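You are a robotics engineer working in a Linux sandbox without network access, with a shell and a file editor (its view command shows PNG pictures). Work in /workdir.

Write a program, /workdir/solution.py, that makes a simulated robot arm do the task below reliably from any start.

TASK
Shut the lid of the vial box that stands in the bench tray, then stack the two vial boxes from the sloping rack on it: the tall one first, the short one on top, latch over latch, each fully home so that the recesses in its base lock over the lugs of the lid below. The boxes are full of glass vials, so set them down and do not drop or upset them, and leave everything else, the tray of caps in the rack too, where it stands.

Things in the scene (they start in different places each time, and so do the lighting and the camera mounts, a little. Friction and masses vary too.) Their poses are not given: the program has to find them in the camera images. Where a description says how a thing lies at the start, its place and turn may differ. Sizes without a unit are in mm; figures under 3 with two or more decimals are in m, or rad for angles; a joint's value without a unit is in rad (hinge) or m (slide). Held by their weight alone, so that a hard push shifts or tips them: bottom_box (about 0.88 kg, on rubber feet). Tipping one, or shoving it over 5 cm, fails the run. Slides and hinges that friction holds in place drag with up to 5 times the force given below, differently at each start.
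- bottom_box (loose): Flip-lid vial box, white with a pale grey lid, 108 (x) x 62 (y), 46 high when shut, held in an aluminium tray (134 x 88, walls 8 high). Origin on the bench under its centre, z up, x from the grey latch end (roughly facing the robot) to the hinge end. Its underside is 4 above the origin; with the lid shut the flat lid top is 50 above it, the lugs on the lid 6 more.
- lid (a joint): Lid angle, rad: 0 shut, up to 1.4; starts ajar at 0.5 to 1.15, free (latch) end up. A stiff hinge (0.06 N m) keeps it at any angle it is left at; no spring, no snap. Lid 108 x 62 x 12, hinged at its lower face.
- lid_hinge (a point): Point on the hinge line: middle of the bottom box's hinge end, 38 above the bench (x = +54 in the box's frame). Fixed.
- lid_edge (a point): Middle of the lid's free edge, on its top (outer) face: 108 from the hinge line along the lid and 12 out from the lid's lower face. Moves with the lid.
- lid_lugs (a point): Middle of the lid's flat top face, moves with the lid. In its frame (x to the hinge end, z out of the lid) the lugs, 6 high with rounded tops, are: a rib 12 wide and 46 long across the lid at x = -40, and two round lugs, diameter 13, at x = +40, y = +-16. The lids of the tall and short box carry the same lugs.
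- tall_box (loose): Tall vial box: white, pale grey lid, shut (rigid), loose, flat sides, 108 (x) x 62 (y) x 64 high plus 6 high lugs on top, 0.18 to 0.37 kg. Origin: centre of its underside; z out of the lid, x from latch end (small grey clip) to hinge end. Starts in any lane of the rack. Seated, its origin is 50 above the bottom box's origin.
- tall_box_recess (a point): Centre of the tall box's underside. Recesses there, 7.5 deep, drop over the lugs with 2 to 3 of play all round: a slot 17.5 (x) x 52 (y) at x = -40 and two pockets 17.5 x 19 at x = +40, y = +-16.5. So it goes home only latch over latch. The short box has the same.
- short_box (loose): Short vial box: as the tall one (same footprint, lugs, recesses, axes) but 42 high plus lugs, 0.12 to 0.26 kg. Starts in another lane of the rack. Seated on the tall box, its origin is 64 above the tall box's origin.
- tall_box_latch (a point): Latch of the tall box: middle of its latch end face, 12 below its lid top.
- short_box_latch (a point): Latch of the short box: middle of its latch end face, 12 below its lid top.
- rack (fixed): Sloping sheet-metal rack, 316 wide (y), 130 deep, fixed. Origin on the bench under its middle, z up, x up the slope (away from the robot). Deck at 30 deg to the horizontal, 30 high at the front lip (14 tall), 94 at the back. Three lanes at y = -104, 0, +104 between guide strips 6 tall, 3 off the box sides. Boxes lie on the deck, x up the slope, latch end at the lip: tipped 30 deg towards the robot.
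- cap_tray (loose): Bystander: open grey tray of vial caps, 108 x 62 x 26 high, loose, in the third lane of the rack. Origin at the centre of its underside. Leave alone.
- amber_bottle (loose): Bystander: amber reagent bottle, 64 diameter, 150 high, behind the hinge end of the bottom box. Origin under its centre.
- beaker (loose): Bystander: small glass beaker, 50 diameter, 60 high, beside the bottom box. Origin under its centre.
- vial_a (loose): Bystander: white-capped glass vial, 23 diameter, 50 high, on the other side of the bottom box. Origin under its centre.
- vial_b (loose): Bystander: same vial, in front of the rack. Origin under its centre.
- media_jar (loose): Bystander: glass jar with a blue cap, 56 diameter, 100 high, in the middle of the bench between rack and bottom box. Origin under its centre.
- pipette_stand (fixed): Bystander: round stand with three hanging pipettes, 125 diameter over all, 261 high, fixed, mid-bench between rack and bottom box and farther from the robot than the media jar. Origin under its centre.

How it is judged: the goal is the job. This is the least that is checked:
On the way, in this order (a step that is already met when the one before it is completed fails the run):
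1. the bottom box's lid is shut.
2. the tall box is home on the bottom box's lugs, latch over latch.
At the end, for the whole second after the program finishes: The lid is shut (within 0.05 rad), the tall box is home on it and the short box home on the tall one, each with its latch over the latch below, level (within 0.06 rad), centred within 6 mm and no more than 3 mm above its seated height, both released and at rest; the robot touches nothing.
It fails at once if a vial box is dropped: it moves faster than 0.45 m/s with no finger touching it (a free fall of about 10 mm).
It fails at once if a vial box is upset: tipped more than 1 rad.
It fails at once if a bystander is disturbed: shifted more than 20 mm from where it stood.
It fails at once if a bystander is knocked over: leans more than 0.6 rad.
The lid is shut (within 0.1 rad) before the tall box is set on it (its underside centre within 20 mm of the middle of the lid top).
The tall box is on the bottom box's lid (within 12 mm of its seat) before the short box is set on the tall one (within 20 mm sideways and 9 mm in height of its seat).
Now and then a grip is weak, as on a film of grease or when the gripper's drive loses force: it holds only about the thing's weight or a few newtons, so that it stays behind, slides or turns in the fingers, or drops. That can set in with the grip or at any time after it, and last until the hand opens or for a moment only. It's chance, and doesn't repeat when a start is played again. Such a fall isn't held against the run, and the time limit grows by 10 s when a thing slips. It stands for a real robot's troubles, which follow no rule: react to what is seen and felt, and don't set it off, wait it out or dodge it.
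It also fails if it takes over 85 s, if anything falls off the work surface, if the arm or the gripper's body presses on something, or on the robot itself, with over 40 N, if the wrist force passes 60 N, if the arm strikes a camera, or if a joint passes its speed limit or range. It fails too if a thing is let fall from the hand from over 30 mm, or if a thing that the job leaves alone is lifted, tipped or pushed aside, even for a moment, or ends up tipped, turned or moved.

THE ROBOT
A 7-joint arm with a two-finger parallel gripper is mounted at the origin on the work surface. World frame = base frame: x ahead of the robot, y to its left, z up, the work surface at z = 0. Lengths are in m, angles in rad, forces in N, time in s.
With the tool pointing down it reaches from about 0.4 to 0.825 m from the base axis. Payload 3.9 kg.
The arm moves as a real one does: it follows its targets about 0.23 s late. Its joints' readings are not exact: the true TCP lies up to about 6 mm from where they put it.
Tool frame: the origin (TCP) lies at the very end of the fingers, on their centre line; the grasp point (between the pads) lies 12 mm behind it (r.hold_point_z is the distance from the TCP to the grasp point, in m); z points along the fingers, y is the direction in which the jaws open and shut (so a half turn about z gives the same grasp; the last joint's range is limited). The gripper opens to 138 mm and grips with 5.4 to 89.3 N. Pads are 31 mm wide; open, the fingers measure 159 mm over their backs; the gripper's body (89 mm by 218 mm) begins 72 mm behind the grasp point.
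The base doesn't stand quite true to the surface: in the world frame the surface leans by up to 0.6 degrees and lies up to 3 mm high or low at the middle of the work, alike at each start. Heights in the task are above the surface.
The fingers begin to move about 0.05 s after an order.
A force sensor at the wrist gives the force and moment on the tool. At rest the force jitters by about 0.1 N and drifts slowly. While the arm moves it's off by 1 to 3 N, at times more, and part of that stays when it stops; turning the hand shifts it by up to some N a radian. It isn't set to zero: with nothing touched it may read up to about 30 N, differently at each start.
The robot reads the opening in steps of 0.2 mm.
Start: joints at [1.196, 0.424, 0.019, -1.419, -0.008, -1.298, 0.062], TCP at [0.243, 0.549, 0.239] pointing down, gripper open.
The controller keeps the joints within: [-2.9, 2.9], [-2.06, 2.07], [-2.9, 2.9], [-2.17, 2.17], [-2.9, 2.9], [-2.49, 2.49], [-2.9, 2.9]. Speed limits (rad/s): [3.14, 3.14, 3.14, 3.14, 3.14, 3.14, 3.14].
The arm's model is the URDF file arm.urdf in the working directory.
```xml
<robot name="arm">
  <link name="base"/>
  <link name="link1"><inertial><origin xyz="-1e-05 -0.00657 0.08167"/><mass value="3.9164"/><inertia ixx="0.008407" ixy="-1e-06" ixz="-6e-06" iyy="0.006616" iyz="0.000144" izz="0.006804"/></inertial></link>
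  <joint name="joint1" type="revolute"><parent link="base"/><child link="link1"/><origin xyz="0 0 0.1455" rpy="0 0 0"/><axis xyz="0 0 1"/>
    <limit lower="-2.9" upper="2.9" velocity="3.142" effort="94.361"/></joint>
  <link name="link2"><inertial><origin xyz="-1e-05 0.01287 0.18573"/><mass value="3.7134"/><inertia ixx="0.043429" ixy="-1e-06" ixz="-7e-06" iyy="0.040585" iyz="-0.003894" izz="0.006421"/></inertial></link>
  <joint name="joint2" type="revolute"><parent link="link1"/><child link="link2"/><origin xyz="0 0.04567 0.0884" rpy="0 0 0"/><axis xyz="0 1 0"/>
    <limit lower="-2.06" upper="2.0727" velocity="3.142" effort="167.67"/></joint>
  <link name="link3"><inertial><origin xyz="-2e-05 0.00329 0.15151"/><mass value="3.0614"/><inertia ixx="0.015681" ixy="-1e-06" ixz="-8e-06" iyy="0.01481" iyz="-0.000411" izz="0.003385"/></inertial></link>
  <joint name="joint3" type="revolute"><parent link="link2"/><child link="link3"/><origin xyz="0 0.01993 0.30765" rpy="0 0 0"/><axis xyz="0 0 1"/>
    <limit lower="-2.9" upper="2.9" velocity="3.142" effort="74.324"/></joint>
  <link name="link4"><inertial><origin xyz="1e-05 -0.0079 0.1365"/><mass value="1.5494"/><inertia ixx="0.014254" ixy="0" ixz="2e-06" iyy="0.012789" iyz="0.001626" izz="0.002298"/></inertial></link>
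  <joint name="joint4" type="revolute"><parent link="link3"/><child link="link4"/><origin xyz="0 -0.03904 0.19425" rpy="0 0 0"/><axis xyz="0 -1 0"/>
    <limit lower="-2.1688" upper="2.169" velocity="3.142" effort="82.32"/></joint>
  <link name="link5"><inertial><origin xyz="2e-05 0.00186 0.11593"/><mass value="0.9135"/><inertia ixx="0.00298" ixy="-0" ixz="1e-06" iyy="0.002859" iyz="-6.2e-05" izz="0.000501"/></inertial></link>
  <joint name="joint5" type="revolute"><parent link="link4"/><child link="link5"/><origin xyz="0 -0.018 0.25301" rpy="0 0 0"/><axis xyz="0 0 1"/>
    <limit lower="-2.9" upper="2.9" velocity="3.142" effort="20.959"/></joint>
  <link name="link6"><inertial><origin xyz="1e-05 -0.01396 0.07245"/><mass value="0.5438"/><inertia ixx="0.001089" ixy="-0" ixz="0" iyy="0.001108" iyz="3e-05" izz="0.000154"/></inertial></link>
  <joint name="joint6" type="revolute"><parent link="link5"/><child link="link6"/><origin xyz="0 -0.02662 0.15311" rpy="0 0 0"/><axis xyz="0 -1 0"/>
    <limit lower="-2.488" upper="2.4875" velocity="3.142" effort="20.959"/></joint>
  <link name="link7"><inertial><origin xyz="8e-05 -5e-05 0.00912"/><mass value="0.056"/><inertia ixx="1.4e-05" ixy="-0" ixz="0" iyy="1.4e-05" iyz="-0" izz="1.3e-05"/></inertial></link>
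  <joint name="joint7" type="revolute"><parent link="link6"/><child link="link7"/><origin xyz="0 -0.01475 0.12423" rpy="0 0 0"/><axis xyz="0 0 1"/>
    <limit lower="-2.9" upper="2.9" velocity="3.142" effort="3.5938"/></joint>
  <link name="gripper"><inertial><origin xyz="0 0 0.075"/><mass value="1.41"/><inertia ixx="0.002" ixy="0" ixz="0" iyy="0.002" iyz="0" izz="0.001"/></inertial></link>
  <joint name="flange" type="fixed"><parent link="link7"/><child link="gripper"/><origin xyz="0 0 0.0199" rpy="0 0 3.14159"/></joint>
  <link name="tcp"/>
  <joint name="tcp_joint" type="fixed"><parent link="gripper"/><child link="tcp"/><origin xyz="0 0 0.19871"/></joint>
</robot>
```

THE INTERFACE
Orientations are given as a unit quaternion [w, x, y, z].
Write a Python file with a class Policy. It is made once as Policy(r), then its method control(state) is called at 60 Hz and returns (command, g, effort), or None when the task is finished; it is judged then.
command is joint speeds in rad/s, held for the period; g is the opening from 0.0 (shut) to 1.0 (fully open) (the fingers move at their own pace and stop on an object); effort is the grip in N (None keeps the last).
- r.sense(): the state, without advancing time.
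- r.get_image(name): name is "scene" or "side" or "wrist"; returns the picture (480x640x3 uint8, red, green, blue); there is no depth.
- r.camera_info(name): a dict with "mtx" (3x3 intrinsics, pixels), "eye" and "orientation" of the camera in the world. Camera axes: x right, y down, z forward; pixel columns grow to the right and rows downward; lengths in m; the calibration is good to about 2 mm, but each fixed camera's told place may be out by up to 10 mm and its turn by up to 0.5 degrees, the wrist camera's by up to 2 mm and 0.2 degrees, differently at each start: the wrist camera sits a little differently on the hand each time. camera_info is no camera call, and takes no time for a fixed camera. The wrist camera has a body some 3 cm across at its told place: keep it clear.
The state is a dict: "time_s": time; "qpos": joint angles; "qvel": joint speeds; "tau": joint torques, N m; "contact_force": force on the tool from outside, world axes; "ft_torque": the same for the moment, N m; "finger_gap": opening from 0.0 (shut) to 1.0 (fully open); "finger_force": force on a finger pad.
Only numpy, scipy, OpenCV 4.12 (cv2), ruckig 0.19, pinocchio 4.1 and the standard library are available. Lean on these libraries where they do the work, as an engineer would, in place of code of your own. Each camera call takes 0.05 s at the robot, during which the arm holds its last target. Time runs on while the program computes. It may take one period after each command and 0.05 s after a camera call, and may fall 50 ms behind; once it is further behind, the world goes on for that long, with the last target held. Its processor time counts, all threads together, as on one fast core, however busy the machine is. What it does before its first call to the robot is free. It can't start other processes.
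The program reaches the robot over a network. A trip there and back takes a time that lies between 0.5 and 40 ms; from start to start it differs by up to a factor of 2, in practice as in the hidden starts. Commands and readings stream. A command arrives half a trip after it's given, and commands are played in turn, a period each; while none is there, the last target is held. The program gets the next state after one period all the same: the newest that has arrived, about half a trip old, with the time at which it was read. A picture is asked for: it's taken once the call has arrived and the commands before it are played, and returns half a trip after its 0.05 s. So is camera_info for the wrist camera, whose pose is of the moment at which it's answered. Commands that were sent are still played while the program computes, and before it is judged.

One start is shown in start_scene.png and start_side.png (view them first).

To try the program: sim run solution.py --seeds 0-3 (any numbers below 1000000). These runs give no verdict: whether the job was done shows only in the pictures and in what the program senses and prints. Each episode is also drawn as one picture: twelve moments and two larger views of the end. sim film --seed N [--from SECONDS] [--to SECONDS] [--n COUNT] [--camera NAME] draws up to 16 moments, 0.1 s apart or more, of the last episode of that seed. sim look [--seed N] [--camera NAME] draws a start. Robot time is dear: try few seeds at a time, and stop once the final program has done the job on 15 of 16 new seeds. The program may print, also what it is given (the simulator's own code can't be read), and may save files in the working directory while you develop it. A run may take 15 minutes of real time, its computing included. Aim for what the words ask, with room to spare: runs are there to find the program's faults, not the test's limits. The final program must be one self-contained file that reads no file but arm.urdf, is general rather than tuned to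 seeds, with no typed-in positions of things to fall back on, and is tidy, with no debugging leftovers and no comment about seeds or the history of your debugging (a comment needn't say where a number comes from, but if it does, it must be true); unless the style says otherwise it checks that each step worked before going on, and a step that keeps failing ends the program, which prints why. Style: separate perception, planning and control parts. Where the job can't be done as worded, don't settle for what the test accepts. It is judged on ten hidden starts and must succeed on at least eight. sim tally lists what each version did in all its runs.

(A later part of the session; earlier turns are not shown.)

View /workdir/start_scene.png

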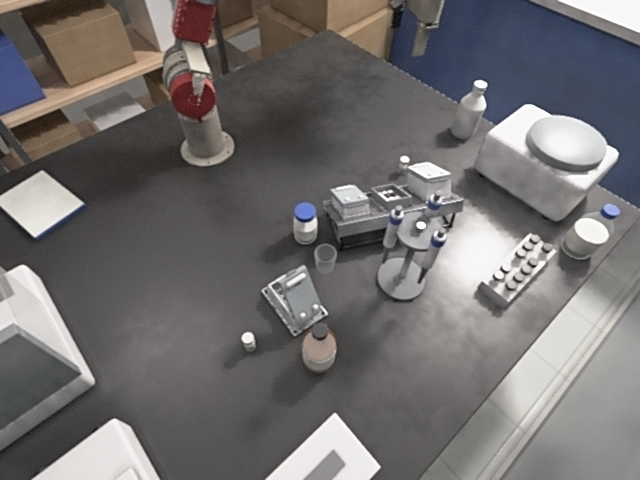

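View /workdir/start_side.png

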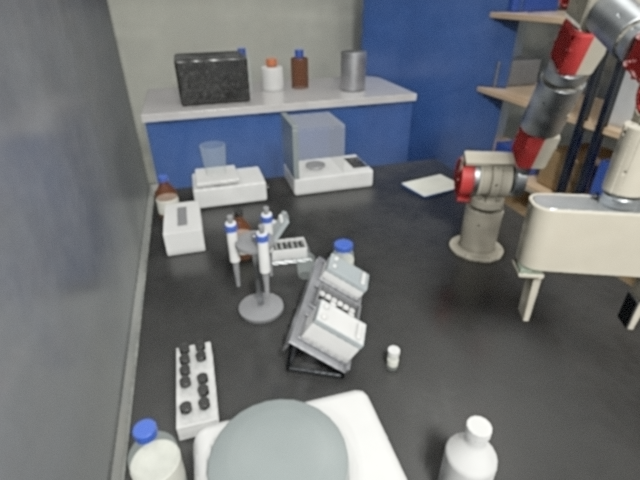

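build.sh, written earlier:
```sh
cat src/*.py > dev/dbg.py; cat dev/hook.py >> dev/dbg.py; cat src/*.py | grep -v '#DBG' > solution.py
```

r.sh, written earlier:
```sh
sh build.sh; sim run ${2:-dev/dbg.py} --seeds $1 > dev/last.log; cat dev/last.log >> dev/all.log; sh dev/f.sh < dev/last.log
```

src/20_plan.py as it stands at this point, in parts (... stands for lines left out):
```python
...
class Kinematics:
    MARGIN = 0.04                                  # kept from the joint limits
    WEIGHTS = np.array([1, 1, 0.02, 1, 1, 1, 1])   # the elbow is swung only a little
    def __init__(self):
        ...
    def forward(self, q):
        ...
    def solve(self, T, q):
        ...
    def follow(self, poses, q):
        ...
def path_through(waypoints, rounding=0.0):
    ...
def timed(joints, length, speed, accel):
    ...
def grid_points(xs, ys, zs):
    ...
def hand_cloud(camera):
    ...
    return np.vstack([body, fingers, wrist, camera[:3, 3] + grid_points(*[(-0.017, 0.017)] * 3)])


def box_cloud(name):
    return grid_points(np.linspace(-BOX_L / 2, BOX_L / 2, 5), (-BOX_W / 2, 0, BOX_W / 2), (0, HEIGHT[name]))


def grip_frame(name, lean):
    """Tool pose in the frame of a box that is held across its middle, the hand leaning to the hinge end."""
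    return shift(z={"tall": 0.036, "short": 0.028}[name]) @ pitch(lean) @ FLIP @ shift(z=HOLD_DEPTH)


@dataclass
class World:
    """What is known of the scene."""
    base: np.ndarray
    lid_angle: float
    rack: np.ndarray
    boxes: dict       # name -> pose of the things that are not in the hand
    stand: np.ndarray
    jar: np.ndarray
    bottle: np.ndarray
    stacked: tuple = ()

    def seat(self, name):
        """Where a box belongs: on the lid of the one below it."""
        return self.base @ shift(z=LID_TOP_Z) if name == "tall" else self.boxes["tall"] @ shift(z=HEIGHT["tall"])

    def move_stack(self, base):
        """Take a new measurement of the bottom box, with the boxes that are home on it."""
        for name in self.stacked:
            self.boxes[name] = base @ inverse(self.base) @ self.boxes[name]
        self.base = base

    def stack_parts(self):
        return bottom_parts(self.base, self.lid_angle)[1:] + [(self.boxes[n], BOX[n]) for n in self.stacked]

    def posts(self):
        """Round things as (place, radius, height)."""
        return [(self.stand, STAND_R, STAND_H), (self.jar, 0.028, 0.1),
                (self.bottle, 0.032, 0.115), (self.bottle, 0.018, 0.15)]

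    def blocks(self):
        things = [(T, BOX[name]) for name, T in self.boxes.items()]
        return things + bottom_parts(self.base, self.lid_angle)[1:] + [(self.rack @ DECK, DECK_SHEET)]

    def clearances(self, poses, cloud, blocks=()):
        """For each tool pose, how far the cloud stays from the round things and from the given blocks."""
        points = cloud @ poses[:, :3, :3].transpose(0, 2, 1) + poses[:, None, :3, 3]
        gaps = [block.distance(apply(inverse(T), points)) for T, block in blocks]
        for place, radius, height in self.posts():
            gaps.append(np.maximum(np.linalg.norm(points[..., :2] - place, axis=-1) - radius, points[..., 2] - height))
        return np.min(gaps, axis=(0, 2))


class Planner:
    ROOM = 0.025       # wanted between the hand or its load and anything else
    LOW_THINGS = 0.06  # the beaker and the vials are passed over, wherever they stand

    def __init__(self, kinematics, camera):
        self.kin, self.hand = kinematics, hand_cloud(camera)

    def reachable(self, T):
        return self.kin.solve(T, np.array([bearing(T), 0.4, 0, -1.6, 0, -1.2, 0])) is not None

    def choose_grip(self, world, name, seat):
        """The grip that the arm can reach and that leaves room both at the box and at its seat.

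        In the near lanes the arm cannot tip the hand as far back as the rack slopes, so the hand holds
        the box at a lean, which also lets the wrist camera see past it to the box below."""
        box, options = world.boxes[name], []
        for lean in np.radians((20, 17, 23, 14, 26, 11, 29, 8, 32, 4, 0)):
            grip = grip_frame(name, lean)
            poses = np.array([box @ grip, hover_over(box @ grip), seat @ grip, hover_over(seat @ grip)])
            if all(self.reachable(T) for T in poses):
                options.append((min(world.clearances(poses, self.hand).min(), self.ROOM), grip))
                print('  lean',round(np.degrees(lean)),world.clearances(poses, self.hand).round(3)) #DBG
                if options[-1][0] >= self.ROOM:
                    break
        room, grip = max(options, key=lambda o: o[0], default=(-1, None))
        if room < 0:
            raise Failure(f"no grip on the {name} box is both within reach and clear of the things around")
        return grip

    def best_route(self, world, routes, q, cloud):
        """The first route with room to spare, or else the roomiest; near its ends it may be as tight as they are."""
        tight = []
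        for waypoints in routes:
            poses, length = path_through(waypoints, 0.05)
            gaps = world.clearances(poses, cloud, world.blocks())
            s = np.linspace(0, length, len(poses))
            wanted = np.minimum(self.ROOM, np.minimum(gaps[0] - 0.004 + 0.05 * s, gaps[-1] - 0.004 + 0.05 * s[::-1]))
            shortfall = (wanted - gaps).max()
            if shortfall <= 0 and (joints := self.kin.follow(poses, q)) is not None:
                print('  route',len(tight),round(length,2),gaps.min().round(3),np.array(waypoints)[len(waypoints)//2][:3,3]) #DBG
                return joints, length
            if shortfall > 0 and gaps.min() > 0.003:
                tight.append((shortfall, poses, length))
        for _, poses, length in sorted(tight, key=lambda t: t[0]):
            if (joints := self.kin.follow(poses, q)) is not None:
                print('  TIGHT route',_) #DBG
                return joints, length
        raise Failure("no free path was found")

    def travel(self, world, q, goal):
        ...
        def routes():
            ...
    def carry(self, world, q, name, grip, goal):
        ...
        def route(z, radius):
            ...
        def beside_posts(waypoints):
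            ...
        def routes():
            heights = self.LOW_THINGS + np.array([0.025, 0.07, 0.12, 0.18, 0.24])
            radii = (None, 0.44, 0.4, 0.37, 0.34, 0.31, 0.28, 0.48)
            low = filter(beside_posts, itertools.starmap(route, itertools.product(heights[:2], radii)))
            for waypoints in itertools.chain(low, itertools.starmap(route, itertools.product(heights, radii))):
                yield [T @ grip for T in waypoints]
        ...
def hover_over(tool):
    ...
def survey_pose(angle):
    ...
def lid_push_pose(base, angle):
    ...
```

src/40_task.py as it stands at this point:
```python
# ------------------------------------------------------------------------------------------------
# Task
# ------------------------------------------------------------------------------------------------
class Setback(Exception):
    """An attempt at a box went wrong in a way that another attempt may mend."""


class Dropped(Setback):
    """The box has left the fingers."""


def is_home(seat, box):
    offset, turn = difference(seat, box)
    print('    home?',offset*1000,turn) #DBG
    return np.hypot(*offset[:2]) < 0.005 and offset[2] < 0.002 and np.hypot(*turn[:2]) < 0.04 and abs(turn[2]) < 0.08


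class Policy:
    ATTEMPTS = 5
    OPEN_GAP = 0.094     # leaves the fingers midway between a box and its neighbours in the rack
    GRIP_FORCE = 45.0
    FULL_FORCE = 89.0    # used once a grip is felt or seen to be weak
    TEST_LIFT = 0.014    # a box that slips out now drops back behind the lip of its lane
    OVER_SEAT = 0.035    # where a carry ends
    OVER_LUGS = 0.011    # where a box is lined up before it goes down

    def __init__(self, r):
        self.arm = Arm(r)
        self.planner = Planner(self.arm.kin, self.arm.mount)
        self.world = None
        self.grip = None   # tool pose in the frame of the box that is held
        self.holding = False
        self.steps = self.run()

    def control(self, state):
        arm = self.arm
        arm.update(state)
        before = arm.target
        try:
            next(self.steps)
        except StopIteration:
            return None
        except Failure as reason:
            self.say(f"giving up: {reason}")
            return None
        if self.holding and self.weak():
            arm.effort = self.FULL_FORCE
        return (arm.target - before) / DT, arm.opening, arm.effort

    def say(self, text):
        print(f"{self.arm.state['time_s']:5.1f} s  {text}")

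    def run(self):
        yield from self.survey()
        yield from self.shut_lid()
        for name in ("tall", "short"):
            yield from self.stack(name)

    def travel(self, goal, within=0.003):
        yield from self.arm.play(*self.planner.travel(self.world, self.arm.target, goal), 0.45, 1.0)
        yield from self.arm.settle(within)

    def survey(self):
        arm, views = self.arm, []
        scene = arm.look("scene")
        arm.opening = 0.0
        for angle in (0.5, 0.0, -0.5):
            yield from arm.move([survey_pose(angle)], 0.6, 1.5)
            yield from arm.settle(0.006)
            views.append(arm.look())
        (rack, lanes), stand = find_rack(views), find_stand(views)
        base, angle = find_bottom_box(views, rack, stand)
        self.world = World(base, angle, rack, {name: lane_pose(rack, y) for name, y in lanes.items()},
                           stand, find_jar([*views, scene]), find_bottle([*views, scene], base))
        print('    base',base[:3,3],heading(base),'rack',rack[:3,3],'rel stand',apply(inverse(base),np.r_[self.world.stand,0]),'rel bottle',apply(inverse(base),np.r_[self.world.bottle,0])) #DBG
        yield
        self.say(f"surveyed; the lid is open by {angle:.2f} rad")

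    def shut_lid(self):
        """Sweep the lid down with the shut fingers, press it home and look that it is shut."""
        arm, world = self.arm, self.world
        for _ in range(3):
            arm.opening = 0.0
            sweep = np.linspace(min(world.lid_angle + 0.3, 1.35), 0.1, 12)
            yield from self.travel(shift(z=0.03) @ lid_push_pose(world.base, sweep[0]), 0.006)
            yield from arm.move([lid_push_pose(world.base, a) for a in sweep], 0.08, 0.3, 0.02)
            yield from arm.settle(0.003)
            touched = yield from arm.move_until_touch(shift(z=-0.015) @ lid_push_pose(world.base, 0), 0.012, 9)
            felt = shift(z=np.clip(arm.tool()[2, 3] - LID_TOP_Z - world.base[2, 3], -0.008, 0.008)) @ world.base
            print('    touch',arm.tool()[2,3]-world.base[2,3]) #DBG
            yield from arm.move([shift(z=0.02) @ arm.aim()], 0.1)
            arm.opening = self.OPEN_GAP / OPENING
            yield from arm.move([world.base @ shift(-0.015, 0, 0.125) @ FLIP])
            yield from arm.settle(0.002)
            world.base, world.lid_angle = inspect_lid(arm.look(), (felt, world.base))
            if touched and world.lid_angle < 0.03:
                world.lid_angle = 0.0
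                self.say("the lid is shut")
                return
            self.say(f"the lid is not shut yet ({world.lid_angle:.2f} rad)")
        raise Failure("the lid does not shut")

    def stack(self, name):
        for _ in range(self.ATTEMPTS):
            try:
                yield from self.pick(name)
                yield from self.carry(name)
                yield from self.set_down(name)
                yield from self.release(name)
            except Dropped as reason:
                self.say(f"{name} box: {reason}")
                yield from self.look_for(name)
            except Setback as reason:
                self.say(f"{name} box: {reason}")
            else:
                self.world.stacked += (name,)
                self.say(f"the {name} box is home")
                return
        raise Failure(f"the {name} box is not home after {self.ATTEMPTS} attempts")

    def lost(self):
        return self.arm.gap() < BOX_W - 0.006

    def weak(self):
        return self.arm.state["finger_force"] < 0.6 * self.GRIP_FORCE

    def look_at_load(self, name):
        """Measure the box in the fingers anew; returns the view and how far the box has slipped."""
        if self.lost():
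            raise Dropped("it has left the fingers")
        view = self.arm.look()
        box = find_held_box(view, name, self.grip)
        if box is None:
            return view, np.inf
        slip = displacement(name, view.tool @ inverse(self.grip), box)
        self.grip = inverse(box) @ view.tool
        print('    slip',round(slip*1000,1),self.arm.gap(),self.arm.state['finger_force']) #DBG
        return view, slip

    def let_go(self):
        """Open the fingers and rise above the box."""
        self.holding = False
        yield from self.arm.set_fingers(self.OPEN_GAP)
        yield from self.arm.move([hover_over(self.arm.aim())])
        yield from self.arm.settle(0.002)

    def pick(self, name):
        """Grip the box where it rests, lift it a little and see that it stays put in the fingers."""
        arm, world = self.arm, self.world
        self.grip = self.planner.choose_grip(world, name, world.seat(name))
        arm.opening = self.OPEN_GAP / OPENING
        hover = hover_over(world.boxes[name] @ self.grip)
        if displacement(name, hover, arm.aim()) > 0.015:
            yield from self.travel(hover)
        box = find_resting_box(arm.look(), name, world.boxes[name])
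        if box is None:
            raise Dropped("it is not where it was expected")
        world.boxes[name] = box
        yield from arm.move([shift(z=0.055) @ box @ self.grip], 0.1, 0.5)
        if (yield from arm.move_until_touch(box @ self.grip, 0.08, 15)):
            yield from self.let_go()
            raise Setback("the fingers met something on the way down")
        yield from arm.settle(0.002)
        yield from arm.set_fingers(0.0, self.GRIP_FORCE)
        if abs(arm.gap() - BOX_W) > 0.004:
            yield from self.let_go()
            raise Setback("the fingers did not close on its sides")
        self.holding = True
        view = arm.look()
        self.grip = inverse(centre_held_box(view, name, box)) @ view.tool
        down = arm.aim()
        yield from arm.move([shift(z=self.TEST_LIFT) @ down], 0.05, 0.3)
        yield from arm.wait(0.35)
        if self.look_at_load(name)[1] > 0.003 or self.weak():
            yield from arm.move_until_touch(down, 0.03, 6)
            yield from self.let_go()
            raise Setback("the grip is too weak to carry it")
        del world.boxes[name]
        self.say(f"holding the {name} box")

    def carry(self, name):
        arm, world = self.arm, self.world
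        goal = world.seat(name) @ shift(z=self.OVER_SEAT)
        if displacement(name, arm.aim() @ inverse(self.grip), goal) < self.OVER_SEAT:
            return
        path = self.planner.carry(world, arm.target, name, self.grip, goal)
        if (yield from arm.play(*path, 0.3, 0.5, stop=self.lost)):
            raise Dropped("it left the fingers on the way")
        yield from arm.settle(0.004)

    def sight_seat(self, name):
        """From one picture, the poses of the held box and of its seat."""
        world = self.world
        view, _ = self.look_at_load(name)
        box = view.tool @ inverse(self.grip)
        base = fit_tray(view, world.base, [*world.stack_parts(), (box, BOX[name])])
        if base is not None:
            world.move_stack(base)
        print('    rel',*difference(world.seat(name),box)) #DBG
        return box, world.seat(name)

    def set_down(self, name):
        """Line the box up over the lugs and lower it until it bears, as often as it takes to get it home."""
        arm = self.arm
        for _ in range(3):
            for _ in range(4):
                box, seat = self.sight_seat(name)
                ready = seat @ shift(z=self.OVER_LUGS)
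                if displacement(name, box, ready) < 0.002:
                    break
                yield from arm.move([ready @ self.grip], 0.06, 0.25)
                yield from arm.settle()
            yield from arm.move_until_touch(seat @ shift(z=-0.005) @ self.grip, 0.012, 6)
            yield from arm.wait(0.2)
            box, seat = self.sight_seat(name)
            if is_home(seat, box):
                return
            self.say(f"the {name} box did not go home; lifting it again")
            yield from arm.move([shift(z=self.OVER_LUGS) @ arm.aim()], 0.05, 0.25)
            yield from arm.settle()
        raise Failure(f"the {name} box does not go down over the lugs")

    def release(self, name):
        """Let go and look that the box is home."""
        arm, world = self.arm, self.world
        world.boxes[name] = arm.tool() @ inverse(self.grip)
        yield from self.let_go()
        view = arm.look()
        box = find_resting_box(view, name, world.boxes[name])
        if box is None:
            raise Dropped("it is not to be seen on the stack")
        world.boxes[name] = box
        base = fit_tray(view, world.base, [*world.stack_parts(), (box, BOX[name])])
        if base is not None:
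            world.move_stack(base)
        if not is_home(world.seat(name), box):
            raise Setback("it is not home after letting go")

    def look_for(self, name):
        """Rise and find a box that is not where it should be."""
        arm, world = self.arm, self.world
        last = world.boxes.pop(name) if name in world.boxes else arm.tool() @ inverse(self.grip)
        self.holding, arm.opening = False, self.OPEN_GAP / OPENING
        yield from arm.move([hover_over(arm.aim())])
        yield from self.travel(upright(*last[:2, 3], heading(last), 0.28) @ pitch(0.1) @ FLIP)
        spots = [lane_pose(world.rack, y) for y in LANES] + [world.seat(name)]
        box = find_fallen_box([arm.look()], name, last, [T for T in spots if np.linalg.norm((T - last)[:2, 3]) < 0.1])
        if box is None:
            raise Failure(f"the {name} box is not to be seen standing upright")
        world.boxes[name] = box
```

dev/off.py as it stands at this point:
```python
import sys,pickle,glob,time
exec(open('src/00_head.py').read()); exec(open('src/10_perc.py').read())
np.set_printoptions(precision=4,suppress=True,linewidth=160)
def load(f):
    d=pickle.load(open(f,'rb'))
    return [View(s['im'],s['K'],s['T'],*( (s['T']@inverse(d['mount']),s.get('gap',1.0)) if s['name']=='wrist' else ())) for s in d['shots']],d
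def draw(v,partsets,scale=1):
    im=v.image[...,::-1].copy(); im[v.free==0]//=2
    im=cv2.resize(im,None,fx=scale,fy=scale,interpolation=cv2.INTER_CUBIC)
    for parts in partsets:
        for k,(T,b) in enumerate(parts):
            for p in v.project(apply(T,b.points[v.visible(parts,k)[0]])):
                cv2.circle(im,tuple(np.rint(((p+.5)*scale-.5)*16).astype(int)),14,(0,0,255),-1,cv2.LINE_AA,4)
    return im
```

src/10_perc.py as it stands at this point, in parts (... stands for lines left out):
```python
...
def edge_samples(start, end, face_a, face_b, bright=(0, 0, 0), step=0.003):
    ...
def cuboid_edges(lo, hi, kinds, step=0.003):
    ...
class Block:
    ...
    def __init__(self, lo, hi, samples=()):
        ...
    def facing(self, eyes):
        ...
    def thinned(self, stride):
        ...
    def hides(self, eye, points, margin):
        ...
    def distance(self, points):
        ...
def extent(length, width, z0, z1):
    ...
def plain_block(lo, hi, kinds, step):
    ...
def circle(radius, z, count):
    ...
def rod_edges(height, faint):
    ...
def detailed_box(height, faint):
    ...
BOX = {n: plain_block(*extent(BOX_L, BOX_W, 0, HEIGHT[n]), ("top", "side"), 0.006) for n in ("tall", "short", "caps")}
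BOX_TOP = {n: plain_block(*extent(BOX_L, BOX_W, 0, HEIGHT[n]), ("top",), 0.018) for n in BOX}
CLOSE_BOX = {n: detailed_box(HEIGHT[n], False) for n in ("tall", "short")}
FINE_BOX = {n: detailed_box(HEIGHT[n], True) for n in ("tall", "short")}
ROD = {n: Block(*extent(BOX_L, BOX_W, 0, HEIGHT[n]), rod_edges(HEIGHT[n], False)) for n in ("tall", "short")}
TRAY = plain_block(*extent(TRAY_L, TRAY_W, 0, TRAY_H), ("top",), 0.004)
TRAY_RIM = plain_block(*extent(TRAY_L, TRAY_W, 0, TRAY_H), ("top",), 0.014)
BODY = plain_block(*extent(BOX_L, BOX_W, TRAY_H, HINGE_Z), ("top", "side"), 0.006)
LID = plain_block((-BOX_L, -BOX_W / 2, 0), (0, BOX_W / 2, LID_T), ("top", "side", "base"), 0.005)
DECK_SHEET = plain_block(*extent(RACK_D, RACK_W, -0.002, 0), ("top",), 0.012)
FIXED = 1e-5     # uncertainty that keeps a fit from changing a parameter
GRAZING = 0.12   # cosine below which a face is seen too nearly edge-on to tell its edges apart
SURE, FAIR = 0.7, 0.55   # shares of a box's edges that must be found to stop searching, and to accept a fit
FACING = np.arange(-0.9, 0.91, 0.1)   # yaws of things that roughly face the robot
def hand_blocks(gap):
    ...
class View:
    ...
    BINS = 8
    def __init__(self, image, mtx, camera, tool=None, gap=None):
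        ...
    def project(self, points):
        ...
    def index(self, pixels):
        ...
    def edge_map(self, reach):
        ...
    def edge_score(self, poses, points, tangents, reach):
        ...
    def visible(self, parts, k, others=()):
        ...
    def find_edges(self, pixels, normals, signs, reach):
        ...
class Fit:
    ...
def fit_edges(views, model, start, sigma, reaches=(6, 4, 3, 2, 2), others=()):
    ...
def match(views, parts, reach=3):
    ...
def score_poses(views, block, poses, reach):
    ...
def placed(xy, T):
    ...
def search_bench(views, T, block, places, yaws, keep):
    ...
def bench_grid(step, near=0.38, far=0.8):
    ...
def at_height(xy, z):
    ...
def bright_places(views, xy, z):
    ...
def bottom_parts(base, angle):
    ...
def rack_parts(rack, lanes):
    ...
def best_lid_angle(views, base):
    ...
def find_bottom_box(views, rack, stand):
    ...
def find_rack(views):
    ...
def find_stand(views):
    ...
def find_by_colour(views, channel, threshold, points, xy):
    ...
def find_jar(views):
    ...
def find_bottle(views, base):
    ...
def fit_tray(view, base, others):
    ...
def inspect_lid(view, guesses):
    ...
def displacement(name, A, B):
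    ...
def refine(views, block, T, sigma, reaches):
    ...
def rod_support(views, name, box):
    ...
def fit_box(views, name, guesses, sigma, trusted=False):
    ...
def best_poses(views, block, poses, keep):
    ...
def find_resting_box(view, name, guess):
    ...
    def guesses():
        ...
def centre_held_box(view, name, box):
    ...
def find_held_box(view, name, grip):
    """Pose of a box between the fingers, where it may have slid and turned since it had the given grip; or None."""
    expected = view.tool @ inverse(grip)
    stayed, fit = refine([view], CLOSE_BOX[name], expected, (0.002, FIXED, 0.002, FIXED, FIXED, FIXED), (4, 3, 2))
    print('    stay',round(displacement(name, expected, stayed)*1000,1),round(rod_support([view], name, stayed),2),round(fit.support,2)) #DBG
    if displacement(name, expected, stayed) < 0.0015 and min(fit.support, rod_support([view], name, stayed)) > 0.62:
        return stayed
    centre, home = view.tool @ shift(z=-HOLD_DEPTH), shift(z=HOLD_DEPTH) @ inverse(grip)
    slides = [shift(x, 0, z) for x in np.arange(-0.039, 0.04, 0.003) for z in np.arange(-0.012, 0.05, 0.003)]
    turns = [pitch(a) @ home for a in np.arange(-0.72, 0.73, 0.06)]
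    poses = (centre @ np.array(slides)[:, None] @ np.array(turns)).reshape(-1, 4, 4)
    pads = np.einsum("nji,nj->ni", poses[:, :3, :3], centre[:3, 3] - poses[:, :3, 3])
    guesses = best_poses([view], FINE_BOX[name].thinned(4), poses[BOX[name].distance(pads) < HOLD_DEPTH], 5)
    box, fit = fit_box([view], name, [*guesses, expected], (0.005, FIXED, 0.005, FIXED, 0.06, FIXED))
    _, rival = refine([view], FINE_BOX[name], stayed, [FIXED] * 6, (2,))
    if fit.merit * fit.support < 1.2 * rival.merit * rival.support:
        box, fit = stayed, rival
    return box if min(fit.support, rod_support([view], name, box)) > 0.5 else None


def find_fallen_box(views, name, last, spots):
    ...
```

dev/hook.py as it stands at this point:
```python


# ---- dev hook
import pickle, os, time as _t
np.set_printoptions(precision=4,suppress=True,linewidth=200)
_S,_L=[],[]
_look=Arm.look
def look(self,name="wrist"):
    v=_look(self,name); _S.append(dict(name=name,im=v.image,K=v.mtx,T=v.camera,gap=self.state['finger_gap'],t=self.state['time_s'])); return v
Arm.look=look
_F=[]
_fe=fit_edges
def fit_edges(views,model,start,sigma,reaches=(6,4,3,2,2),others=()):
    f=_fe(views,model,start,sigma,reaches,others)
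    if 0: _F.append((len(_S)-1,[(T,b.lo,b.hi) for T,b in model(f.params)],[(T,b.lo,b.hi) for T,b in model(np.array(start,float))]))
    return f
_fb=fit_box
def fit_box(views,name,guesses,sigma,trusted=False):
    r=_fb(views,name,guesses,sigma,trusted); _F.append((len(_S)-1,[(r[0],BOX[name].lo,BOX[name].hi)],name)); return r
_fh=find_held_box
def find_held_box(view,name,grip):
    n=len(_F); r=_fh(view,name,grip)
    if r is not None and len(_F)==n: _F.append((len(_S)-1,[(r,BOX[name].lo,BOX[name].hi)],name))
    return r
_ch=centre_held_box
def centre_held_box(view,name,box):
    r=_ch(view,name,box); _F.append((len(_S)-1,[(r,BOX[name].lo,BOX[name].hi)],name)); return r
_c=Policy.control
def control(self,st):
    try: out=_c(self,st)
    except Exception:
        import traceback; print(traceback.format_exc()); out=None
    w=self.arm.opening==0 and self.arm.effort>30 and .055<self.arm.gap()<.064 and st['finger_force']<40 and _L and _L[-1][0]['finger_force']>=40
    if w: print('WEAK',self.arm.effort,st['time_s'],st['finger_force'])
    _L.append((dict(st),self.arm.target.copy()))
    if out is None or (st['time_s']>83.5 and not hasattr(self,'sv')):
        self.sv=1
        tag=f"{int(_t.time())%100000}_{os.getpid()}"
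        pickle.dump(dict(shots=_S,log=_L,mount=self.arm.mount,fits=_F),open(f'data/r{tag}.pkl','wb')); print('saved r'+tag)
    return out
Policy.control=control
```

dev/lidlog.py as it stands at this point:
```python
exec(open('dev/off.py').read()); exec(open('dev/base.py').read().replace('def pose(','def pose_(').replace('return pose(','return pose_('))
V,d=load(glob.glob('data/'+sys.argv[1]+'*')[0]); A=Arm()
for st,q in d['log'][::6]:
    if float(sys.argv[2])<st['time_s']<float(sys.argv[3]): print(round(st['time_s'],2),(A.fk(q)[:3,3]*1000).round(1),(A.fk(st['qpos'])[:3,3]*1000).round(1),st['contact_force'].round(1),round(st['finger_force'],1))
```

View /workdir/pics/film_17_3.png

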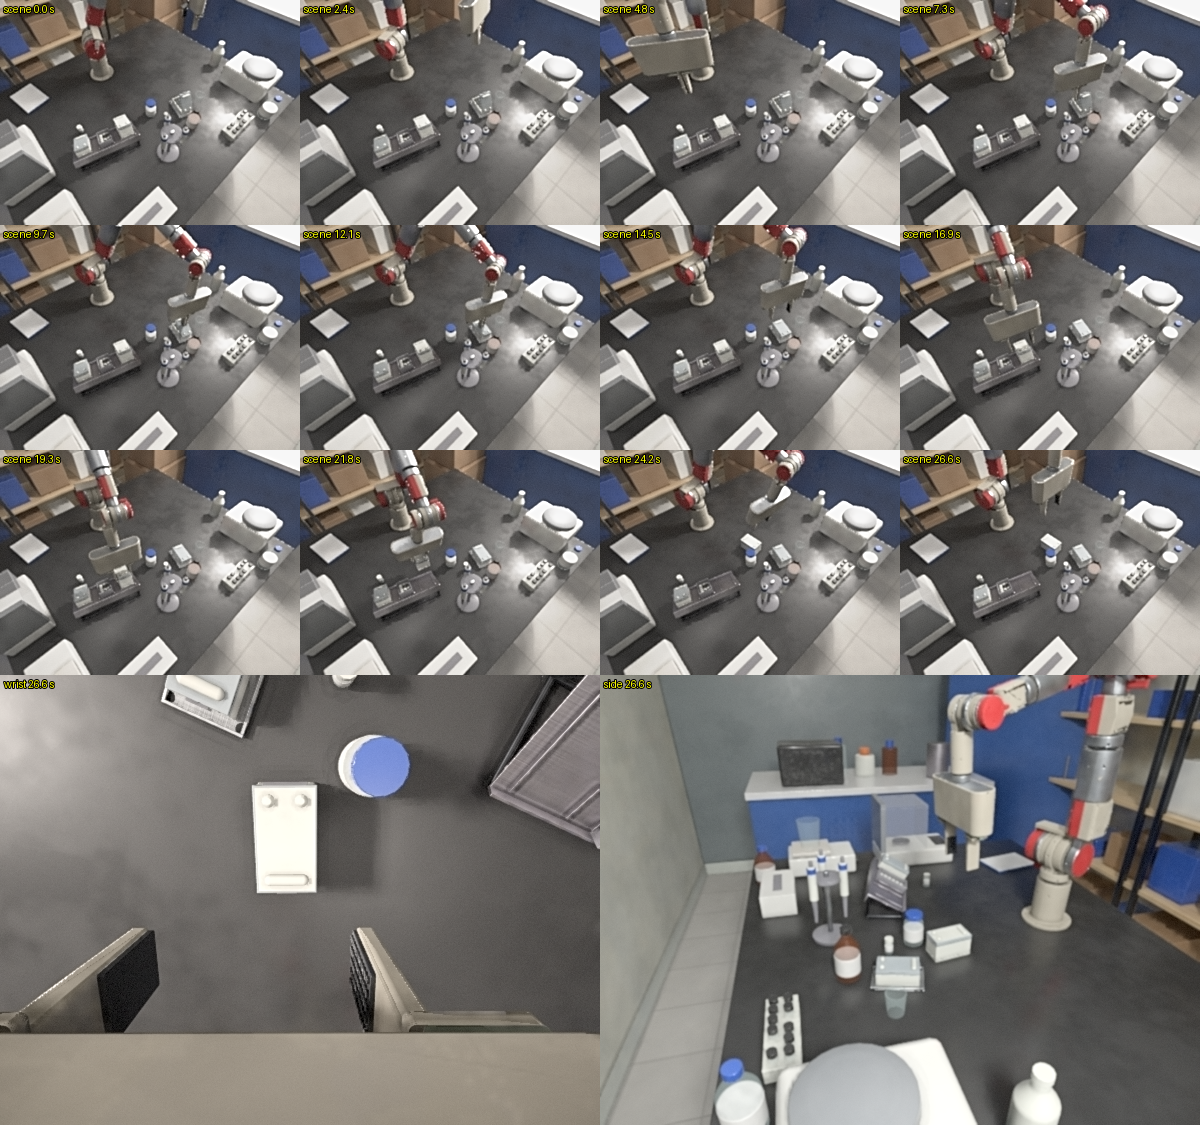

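```bash
cd /workdir; python3 - <<'E'
p=open('src/20_plan.py').read()
a=p.index("def grip_frame"); b=p.index("@dataclass")
p=p[:a]+'''def grips(name):
    """Tool poses in the frame of a box, best first: across its middle, then nearer its top and its latch end.

    In the near lanes the arm cannot tip the hand as far back as the rack slopes, so the hand leans towards
    the box's hinge end, which also lets the wrist camera see past the box to the one below."""
    middle, top = {"tall": 0.036, "short": 0.028}[name], HEIGHT[name] - 0.008
    for x, z in ((0, middle), (0, top), (-0.02, top)):
        for lean in np.radians((20, 17, 23, 14, 26, 11, 29, 8, 32, 4, 0)):
            yield shift(x, 0, z) @ pitch(lean) @ FLIP @ shift(z=HOLD_DEPTH)


'''+p[b:]
a=p.index("    def choose_grip"); b=p.index("    def best_route")
p=p[:a]+'''    def room_at(self, world, tool, without=None):
        """How far the hand stays from the round things at this pose and above it; -inf if it cannot be there."""
        poses = np.array([tool, hover_over(tool)])
        if world.clearances(poses, self.hand, world.blocks(without)).min() < 0.003 or not all(map(self.reachable, poses)):
            return -np.inf
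        return world.clearances(poses, self.hand).min()

    def choose_grip(self, world, name):
        """The first grip that leaves room both at the box and at its seat, or else the roomiest."""
        options = []
        for grip in grips(name):
            room = min(self.room_at(world, T @ grip, name) for T in (world.boxes[name], world.seat(name)))
            if room >= self.GRIP_ROOM:
                print('  grip',len(options),round(room,3)) #DBG
                return grip
            options.append((room, grip))
        room, grip = max(options, key=lambda option: option[0])
        print('  TIGHT grip',room) #DBG
        if room < 0:
            raise Failure(f"no grip on the {name} box is both within reach and clear of the things around")
        return grip

    def parking_place(self, world, name, grip):
        """A place on the bench in front of the bottom box where a box with this grip can be put down."""
        for x, y in itertools.product((-0.17, -0.21, -0.25), (0, 0.05, -0.05, 0.1, -0.1)):
            place = world.base @ shift(x, y)
            if (self.room_at(world, place @ grip) > self.GRIP_ROOM
                    and world.clearances(place[None], box_cloud(name), world.blocks())[0] > 2 * self.ROOM):
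                return place
        raise Failure(f"the {name} box has turned in the fingers and there is no place to put it down")

'''+p[b:]
p=p.replace("    LOW_THINGS","    GRIP_ROOM = 0.018  # the same at rest, where the arm is more exact\n    LOW_THINGS",1)
p=p.replace('''    def blocks(self):
        things = [(T, BOX[name]) for name, T in self.boxes.items()]''','''    def blocks(self, without=None):
        things = [(T, BOX[name]) for name, T in self.boxes.items() if name != without]''')
open('src/20_plan.py','w').write(p)

t=open('src/40_task.py').read()
t=t.replace("choose_grip(world, name, world.seat(name))","choose_grip(world, name)").replace("world.lid_angle < 0.03","world.lid_angle < 0.02")
t=t.replace("                yield from self.carry(name)\n","                yield from self.carry(name, self.world.seat(name))\n")
t=t.replace("    def carry(self, name):","    def carry(self, name, place):").replace("goal = world.seat(name) @ shift(z=self.OVER_SEAT)","goal = place @ shift(z=self.OVER_SEAT)")
t=t.replace('''                yield from arm.move([ready @ self.grip], 0.06, 0.25)
''','''                if self.planner.room_at(self.world, seat @ self.grip) < 0.008:
                    yield from self.park(name)
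                    raise Setback("it turned in the fingers and was put down for a new grip")
                yield from arm.move([ready @ self.grip], 0.06, 0.25)
''')
t=t.replace('''    def release(self''','''    def park(self, name):
        arm, world = self.arm, self.world
        place = self.planner.parking_place(world, name, self.grip)
        yield from self.carry(name, place @ shift(z=0.03))
        self.look_at_load(name)
        yield from arm.move([place @ shift(z=0.015) @ self.grip], 0.1, 0.3)
        yield from arm.settle(0.003)
        yield from arm.move_until_touch(place @ shift(z=-0.008) @ self.grip, 0.015, 6)
        world.boxes[name] = arm.tool() @ inverse(self.grip)
        yield from self.let_go()

    def release(self''')
open('src/40_task.py','w').write(t)
p=open('src/10_perc.py').read()
p=p.replace("    return box if min(fit.support, rod_support([view], name, box)) > 0.5 else None","    rod_shows = view.visible([(box, ROD[name])], 0)[0].any()\n    return box if fit.support > 0.5 and (rod_support([view], name, box) > 0.5 or not rod_shows) else None")
open('src/10_perc.py','w').write(p)
E
cat > dev/turn.py <<'E'

_pk=Policy.pick; _cg=Planner.choose_grip; _seen=set()
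def G(x,z,l): return shift(x,0,z)@pitch(np.radians(l))@FLIP@shift(z=HOLD_DEPTH)
def cg(self,world,name):
    return _cg(self,world,name) if name in _seen else G(*REAL[name])
def pk(self,name):
    yield from _pk(self,name)
    if name not in _seen: _seen.add(name); self.grip=G(0,{'tall':.036,'short':.028}[name],20)
Planner.choose_grip=cg; Policy.pick=pk
E
sh build.sh; (cat dev/dbg.py; echo "NAME='tall';WHEN=130"; cat dev/drop.py) > dev/dbg_drop.py; sh dev/r.sh 3 dev/dbg_drop.py
(cat dev/dbg.py; echo "REAL={'tall':(0,.052,44),'short':(0.005,.038,4)}"; cat dev/turn.py) > dev/dbg_turn.py; sh dev/r.sh 9 dev/dbg_turn.py
```

```text
seed 3: ran (56.63 s, 1.37 s of it while the program computed)
    rack Fit(support=0.688, count=353, merit=254.252) {'tall': 0.104, 'short': -0.104, 'caps': 0.0} [(294, True), (226, False), (226, False)]
    bottom Fit(support=0.830, count=393, merit=293.780) [217.  73. 101.  18.  23.  97.  79.  22.]
      6.2 s  surveyed; the lid is open by 1.03 rad
      route 0 0.5 0.029 [ 0.526  -0.0347  0.2518]
        press True [-5.772  -0.8005 15.5799]
        lid [(array([-0.0284]), 0.73, 34), (array([-0.0284]), 0.73, 34)] dz 0.001
     14.1 s  the lid is shut
      grip 0 0.032
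      route 3 0.41 0.02 [0.5097 0.0141 0.16  ]
        centred Fit(support=0.926, count=113, merit=88.453) 1.0
        stay 0.3 1.0 0.94
        slip 0.3 0.062 44.997
     20.9 s  holding the tall box
      route 1 0.7 0.013 [0.3357 0.0065 0.1094]
    WEAK 89.0 23.15 0.0
     23.4 s  tall box: it left the fingers on the way
      route 0 0.11 0.079 [0.3901 0.1242 0.2322]
        box 1 Fit(support=1.0, count=149, merit=146.432)
      grip 18 0.019
      route 0 0.16 0.031 [0.3777 0.1056 0.1958]
        centred Fit(support=0.955, count=128, merit=119.672) 1.0
        stay 0.1 1.0 0.96
        slip 0.1 0.062 44.992
     31.6 s  holding the tall box
      route 0 0.29 0.025 [0.3805 0.1006 0.129 ]
        stay 0.3 1.0 0.9
        slip 0.3 0.062 44.992
        stay 0.0 1.0 0.84
        slip 0.0 0.062 44.991
        press True [ 1.3485  0.0599 11.016 ]
        stay 0.1 1.0 0.73
        slip 0.1 0.062 44.995
        home? [ 0.0197 -0.0098  0.0961] [-0.0006  0.0006 -0.0007]
        home? [-0.5657 -0.0633  0.0839] [-0.005   0.013  -0.0005]
     38.8 s  the tall box is home
      grip 0 0.045
      route 0 0.57 0.034 [ 0.4903 -0.0941  0.1521]
        centred Fit(support=0.889, count=97, merit=82.738) 1.0
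        stay 0.2 1.0 0.9
        slip 0.2 0.062 44.986
     45.9 s  holding the short box
      route 4 0.87 0.014 [ 0.3593 -0.069   0.1468]
        stay 0.4 1.0 0.79
        slip 0.4 0.062 44.986
        stay 0.1 1.0 0.85
        slip 0.1 0.062 44.986
        press True [-1.613  -0.4858 11.5259]
        stay 0.2 1.0 0.81
        slip 0.2 0.062 44.988
        home? [-0.1006  0.2989  0.1463] [ 0.0015 -0.      0.0021]
        home? [0.1735 0.4136 0.1014] [ 0.0018 -0.0001  0.0015]
     55.3 s  the short box is home
    saved r19093_24591
1 run
seed 9: ran (51.18 s, 1.52 s of it while the program computed)
    rack Fit(support=0.684, count=337, merit=208.745) {'tall': 0.104, 'short': 0.0, 'caps': -0.104} [(229, False), (277, True), (279, True)]
    bottom Fit(support=0.753, count=297, merit=233.735) [203.  53.  52. 100.  54.  50.  68.  52.]
      5.8 s  surveyed; the lid is open by 0.74 rad
      route 0 0.62 0.044 [0.479  0.0379 0.2482]
        press True [-2.4964 -1.2192 14.7332]
        lid [(array([-0.0087]), 0.89, 42), (array([-0.0087]), 0.89, 42)] dz -0.000
     13.6 s  the lid is shut
      route 1 0.54 0.026 [0.408  0.0475 0.1394]
        centred Fit(support=0.736, count=95, merit=73.818) 0.730
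        stay 0.1 0.81 0.77
        slip 0.1 0.062 44.992
     20.1 s  holding the tall box
      route 3 0.8 0.01 [0.3326 0.0468 0.1547]
        stay 2.0 0.0 0.11
        box 5 Fit(support=0.551, count=80, merit=65.043)
        slip 42.4 0.062 44.992
        stay 0.2 0.77 0.57
        box 5 Fit(support=0.551, count=80, merit=62.008)
        slip 0.2 0.062 44.992
        press True [-0.8917  0.0775 10.0233]
        stay 0.2 0.73 0.61
        box 5 Fit(support=0.531, count=77, merit=61.773)
        slip 0.2 0.062 44.994
        home? [-1.2245 -0.1317 -1.1466] [0.0025 0.0051 0.0005]
        home? [ 1.8931 -1.3748  0.4852] [0.0065 0.0135 0.004 ]
     30.3 s  the tall box is home
      route 2 0.66 0.041 [0.4152 0.0114 0.1558]
        centred Fit(support=0.945, count=104, merit=84.343) 1.0
        stay 0.1 0.96 0.97
        slip 0.1 0.061 44.994
     38.1 s  holding the short box
      route 3 0.94 0.011 [0.3353 0.0193 0.1467]
        stay 1.5 0.35 0.32
        box 5 Fit(support=0.612, count=79, merit=64.239)
        slip 32.4 0.061 44.994
        stay 0.0 0.77 0.67
        slip 0.0 0.061 44.994
        press True [-1.4624  0.3145  8.7938]
        stay 0.2 0.77 0.67
        slip 0.2 0.061 44.995
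        home? [ 0.6469  0.1083 -3.139 ] [-0.0009 -0.0014 -0.0037]
        home? [ 1.4932 -1.4116  0.5737] [-0.005  -0.0111 -0.0016]
     49.8 s  the short box is home
    saved r19220_26058
1 run
```

```bash
cd /workdir; python3 - <<'E'
h=open('dev/hook.py').read()
h=h.replace("        self.sv=1\n","        self.sv=1; self.arm.look('scene'); self.arm.look('side')\n")
h=h.replace("_c=Policy.control","_sv=Policy.survey\ndef sv(self):\n    global _side0\n    _side0=self.arm.robot.get_image('side'); yield from _sv(self)\nPolicy.survey=sv\n_c=Policy.control")
h=h.replace("fits=_F)","fits=_F,side0=_side0,world=None if self.world is None else dict(self.world.__dict__))")
open('dev/hook.py','w').write(h)
E
cat > dev/end.py <<'E'
exec(open('dev/off.py').read())
import re
rows=[]
for seed,tag in re.findall(r'seed (\d+): ran.*?saved (r\w+)',open(sys.argv[1]).read(),re.S):
    V,d=load('data/'+tag+'.pkl'); a,b=V[0].image[100:420,120:560,::-1],V[-2].image[100:420,120:560,::-1]
    ga,gb=[cv2.cvtColor(x,cv2.COLOR_BGR2GRAY) for x in (a,b)]; gb=np.clip(gb*(np.median(ga)/np.median(gb)),0,255).astype(np.uint8)
    o=cv2.resize(np.dstack([gb,gb,ga]),(550,400),interpolation=cv2.INTER_CUBIC); cv2.putText(o,seed,(5,25),0,.8,(0,255,255),2)
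    c=apply(d['world']['base'],np.array([0,0,.08])); z=[]
    for v in V[-2:]:
        u=v.project(c); s=int(.11*v.mtx[0,0]/np.linalg.norm(v.eye-c)); z.append(cv2.resize(cv2.getRectSubPix(v.image[...,::-1].copy(),(2*s,2*s),tuple(map(float,u))),(200,200),interpolation=cv2.INTER_CUBIC))
    w=cv2.resize(V[-3].image[:330,170:345,::-1],(210,400),interpolation=cv2.INTER_CUBIC)
    rows.append(np.hstack([o,np.vstack(z),w]))
if len(rows)%2: rows.append(rows[0]*0)
cv2.imwrite('m.png',np.vstack([np.hstack(rows[i:i+2]) for i in range(0,len(rows),2)]))
E
cat > dev/park.py <<'E'

_ra=Planner.room_at; _n=[0]
def ra(self,world,tool,without=None):
    if without is None and not _n[0]: _n[0]=1; return 0
    return _ra(self,world,tool,without)
Planner.room_at=ra
E
sh build.sh; (cat dev/dbg.py; echo "NAME='short';WHEN=110"; cat dev/drop.py dev/park.py) > dev/dbg_drop.py; sh dev/r.sh 11-12 dev/dbg_drop.py | grep -v 'stay\|slip 0'; python3 dev/end.py dev/last.log
```

View /workdir/m.png

```text
seed 11: ran (55.08 s, 1.09 s of it while the program computed)
    rack Fit(support=0.718, count=385, merit=279.717) {'tall': 0.0, 'short': -0.104, 'caps': 0.104} [(321, True), (321, True), (234, False)]
    bottom Fit(support=0.720, count=310, merit=242.988) [212.  72.  42.  24.  37.  28.  87.  35.]
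      5.9 s  surveyed; the lid is open by 0.52 rad
      route 0 0.26 0.049 [ 0.4382 -0.2931  0.2449]
        press True [-4.3851  3.5129 16.4873]
        lid [(array([-0.0269]), 0.65, 32), (array([-0.0269]), 0.65, 32)] dz 0.000
     12.8 s  the lid is shut
      grip 0 0.036
      route 3 0.64 0.02 [ 0.4677 -0.049   0.16  ]
        centred Fit(support=0.846, count=105, merit=79.040) 0.961
     19.5 s  holding the tall box
      route 2 0.99 0.014 [ 0.3034 -0.0345  0.1548]
      route 0 0.24 0.036 [ 0.4078 -0.337   0.135 ]
        press True [ 1.0734 -0.2175 12.8429]
     31.1 s  tall box: it turned in the fingers and was put down for a new grip
      grip 0 0.037
        centred Fit(support=0.934, count=114, merit=96.105) 0.961
     35.3 s  holding the tall box
      route 0 0.25 0.035 [ 0.2445 -0.2891  0.1095]
        press True [ 0.8532 -0.2066 10.7887]
        home? [ 0.1711  0.0834 -0.028 ] [-0.0037  0.0022 -0.0009]
        home? [-0.2242  0.396   0.1738] [-0.0034  0.0102 -0.0051]
     42.4 s  the tall box is home
      grip 0 0.049
      route 1 0.52 0.026 [ 0.3779 -0.0768  0.1397]
        box 3 Fit(support=0.923, count=217, merit=195.455)
        centred Fit(support=0.781, count=86, merit=68.616) 1.0
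     49.1 s  holding the short box
      route 2 0.87 0.016 [ 0.3022 -0.0445  0.1469]
    WEAK 89.0 51.0583 0.0
     51.3 s  short box: it left the fingers on the way
      route 0 0.1 0.116 [ 0.3103 -0.013   0.251 ]
        box 1 Fit(support=0.993, count=148, merit=143.753)
      TIGHT grip -inf
     53.5 s  giving up: no grip on the short box is both within reach and clear of the things around
    saved r19361_27376
seed 12: ran (72.17 s, 1.1 s of it while the program computed)
    rack Fit(support=0.708, count=433, merit=297.187) {'tall': 0.0, 'short': -0.104, 'caps': 0.104} [(342, True), (342, True), (267, False)]
    bottom Fit(support=0.931, count=300, merit=223.774) [166.  32.  48.   6.  15.  31.  47.  38.]
      5.8 s  surveyed; the lid is open by 0.79 rad
      route 0 0.65 0.041 [0.4649 0.067  0.2502]
        press True [-2.6067 -1.6574 16.0155]
        lid [(array([-0.0172]), 0.61, 33), (array([-0.0172]), 0.61, 33)] dz 0.001
     13.9 s  the lid is shut
      grip 0 0.04
      route 0 0.61 0.02 [0.4793 0.0866 0.1332]
        centred Fit(support=0.901, count=110, merit=92.666) 0.769
     21.0 s  holding the tall box
      route 0 0.92 0.014 [0.3597 0.0666 0.1099]
      route 0 0.24 0.035 [0.4472 0.3863 0.1366]
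        press True [ 0.3766 -0.0645 11.3463]
     33.0 s  tall box: it turned in the fingers and was put down for a new grip
      grip 0 0.04
        centred Fit(support=0.886, count=109, merit=87.393) 0.884
     37.2 s  holding the tall box
      route 0 0.25 0.035 [0.2856 0.4367 0.1097]
        press True [ 0.6313  0.0663 11.2246]
        box 5 Fit(support=0.645, count=91, merit=68.342)
        home? [-0.2295 -0.0279  0.9564] [-0.0012  0.003  -0.0061]
        home? [-1.6055  1.2635 -0.0659] [ 0.0007  0.0148 -0.0139]
     44.6 s  the tall box is home
      grip 0 0.053
      route 1 0.72 0.031 [0.4245 0.0285 0.142 ]
        centred Fit(support=0.981, count=107, merit=82.625) 1.0
     52.0 s  holding the short box
      route 4 1.03 0.014 [0.3643 0.0352 0.147 ]
    WEAK 89.0 53.9333 0.0
     54.1 s  short box: it left the fingers on the way
      route 0 0.09 0.117 [ 0.3651 -0.0735  0.251 ]
        box 1 Fit(support=0.982, count=231, merit=208.189)
      grip 12 0.02
      route 0 0.19 0.051 [ 0.357  -0.0905  0.1958]
        centred Fit(support=0.991, count=112, merit=93.626) 1.0
     62.6 s  holding the short box
      route 0 0.55 0.019 [ 0.3457 -0.079   0.1076]
        press True [-0.4321 -0.2525 10.5479]
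        home? [-0.0201  0.1339  0.7422] [-0.0009  0.0001 -0.0043]
        home? [0.1097 0.3918 0.0913] [-0.0029 -0.0098 -0.0036]
     70.7 s  the short box is home
    saved r19382_27377
2 run
```

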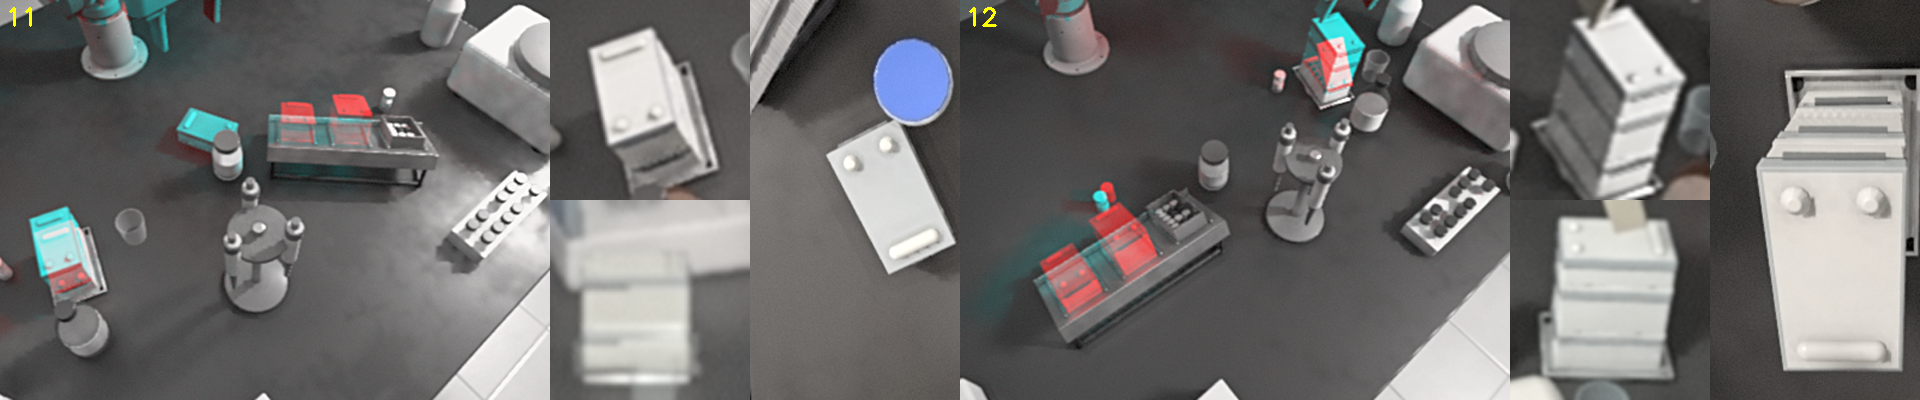

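```bash
cd /workdir; sim film --seed 12 --from 52.6 --to 55.6 --n 12 --camera scene
```

```text
picture: /workdir/pics/part_1_12.png
```

View /workdir/pics/part_1_12.png

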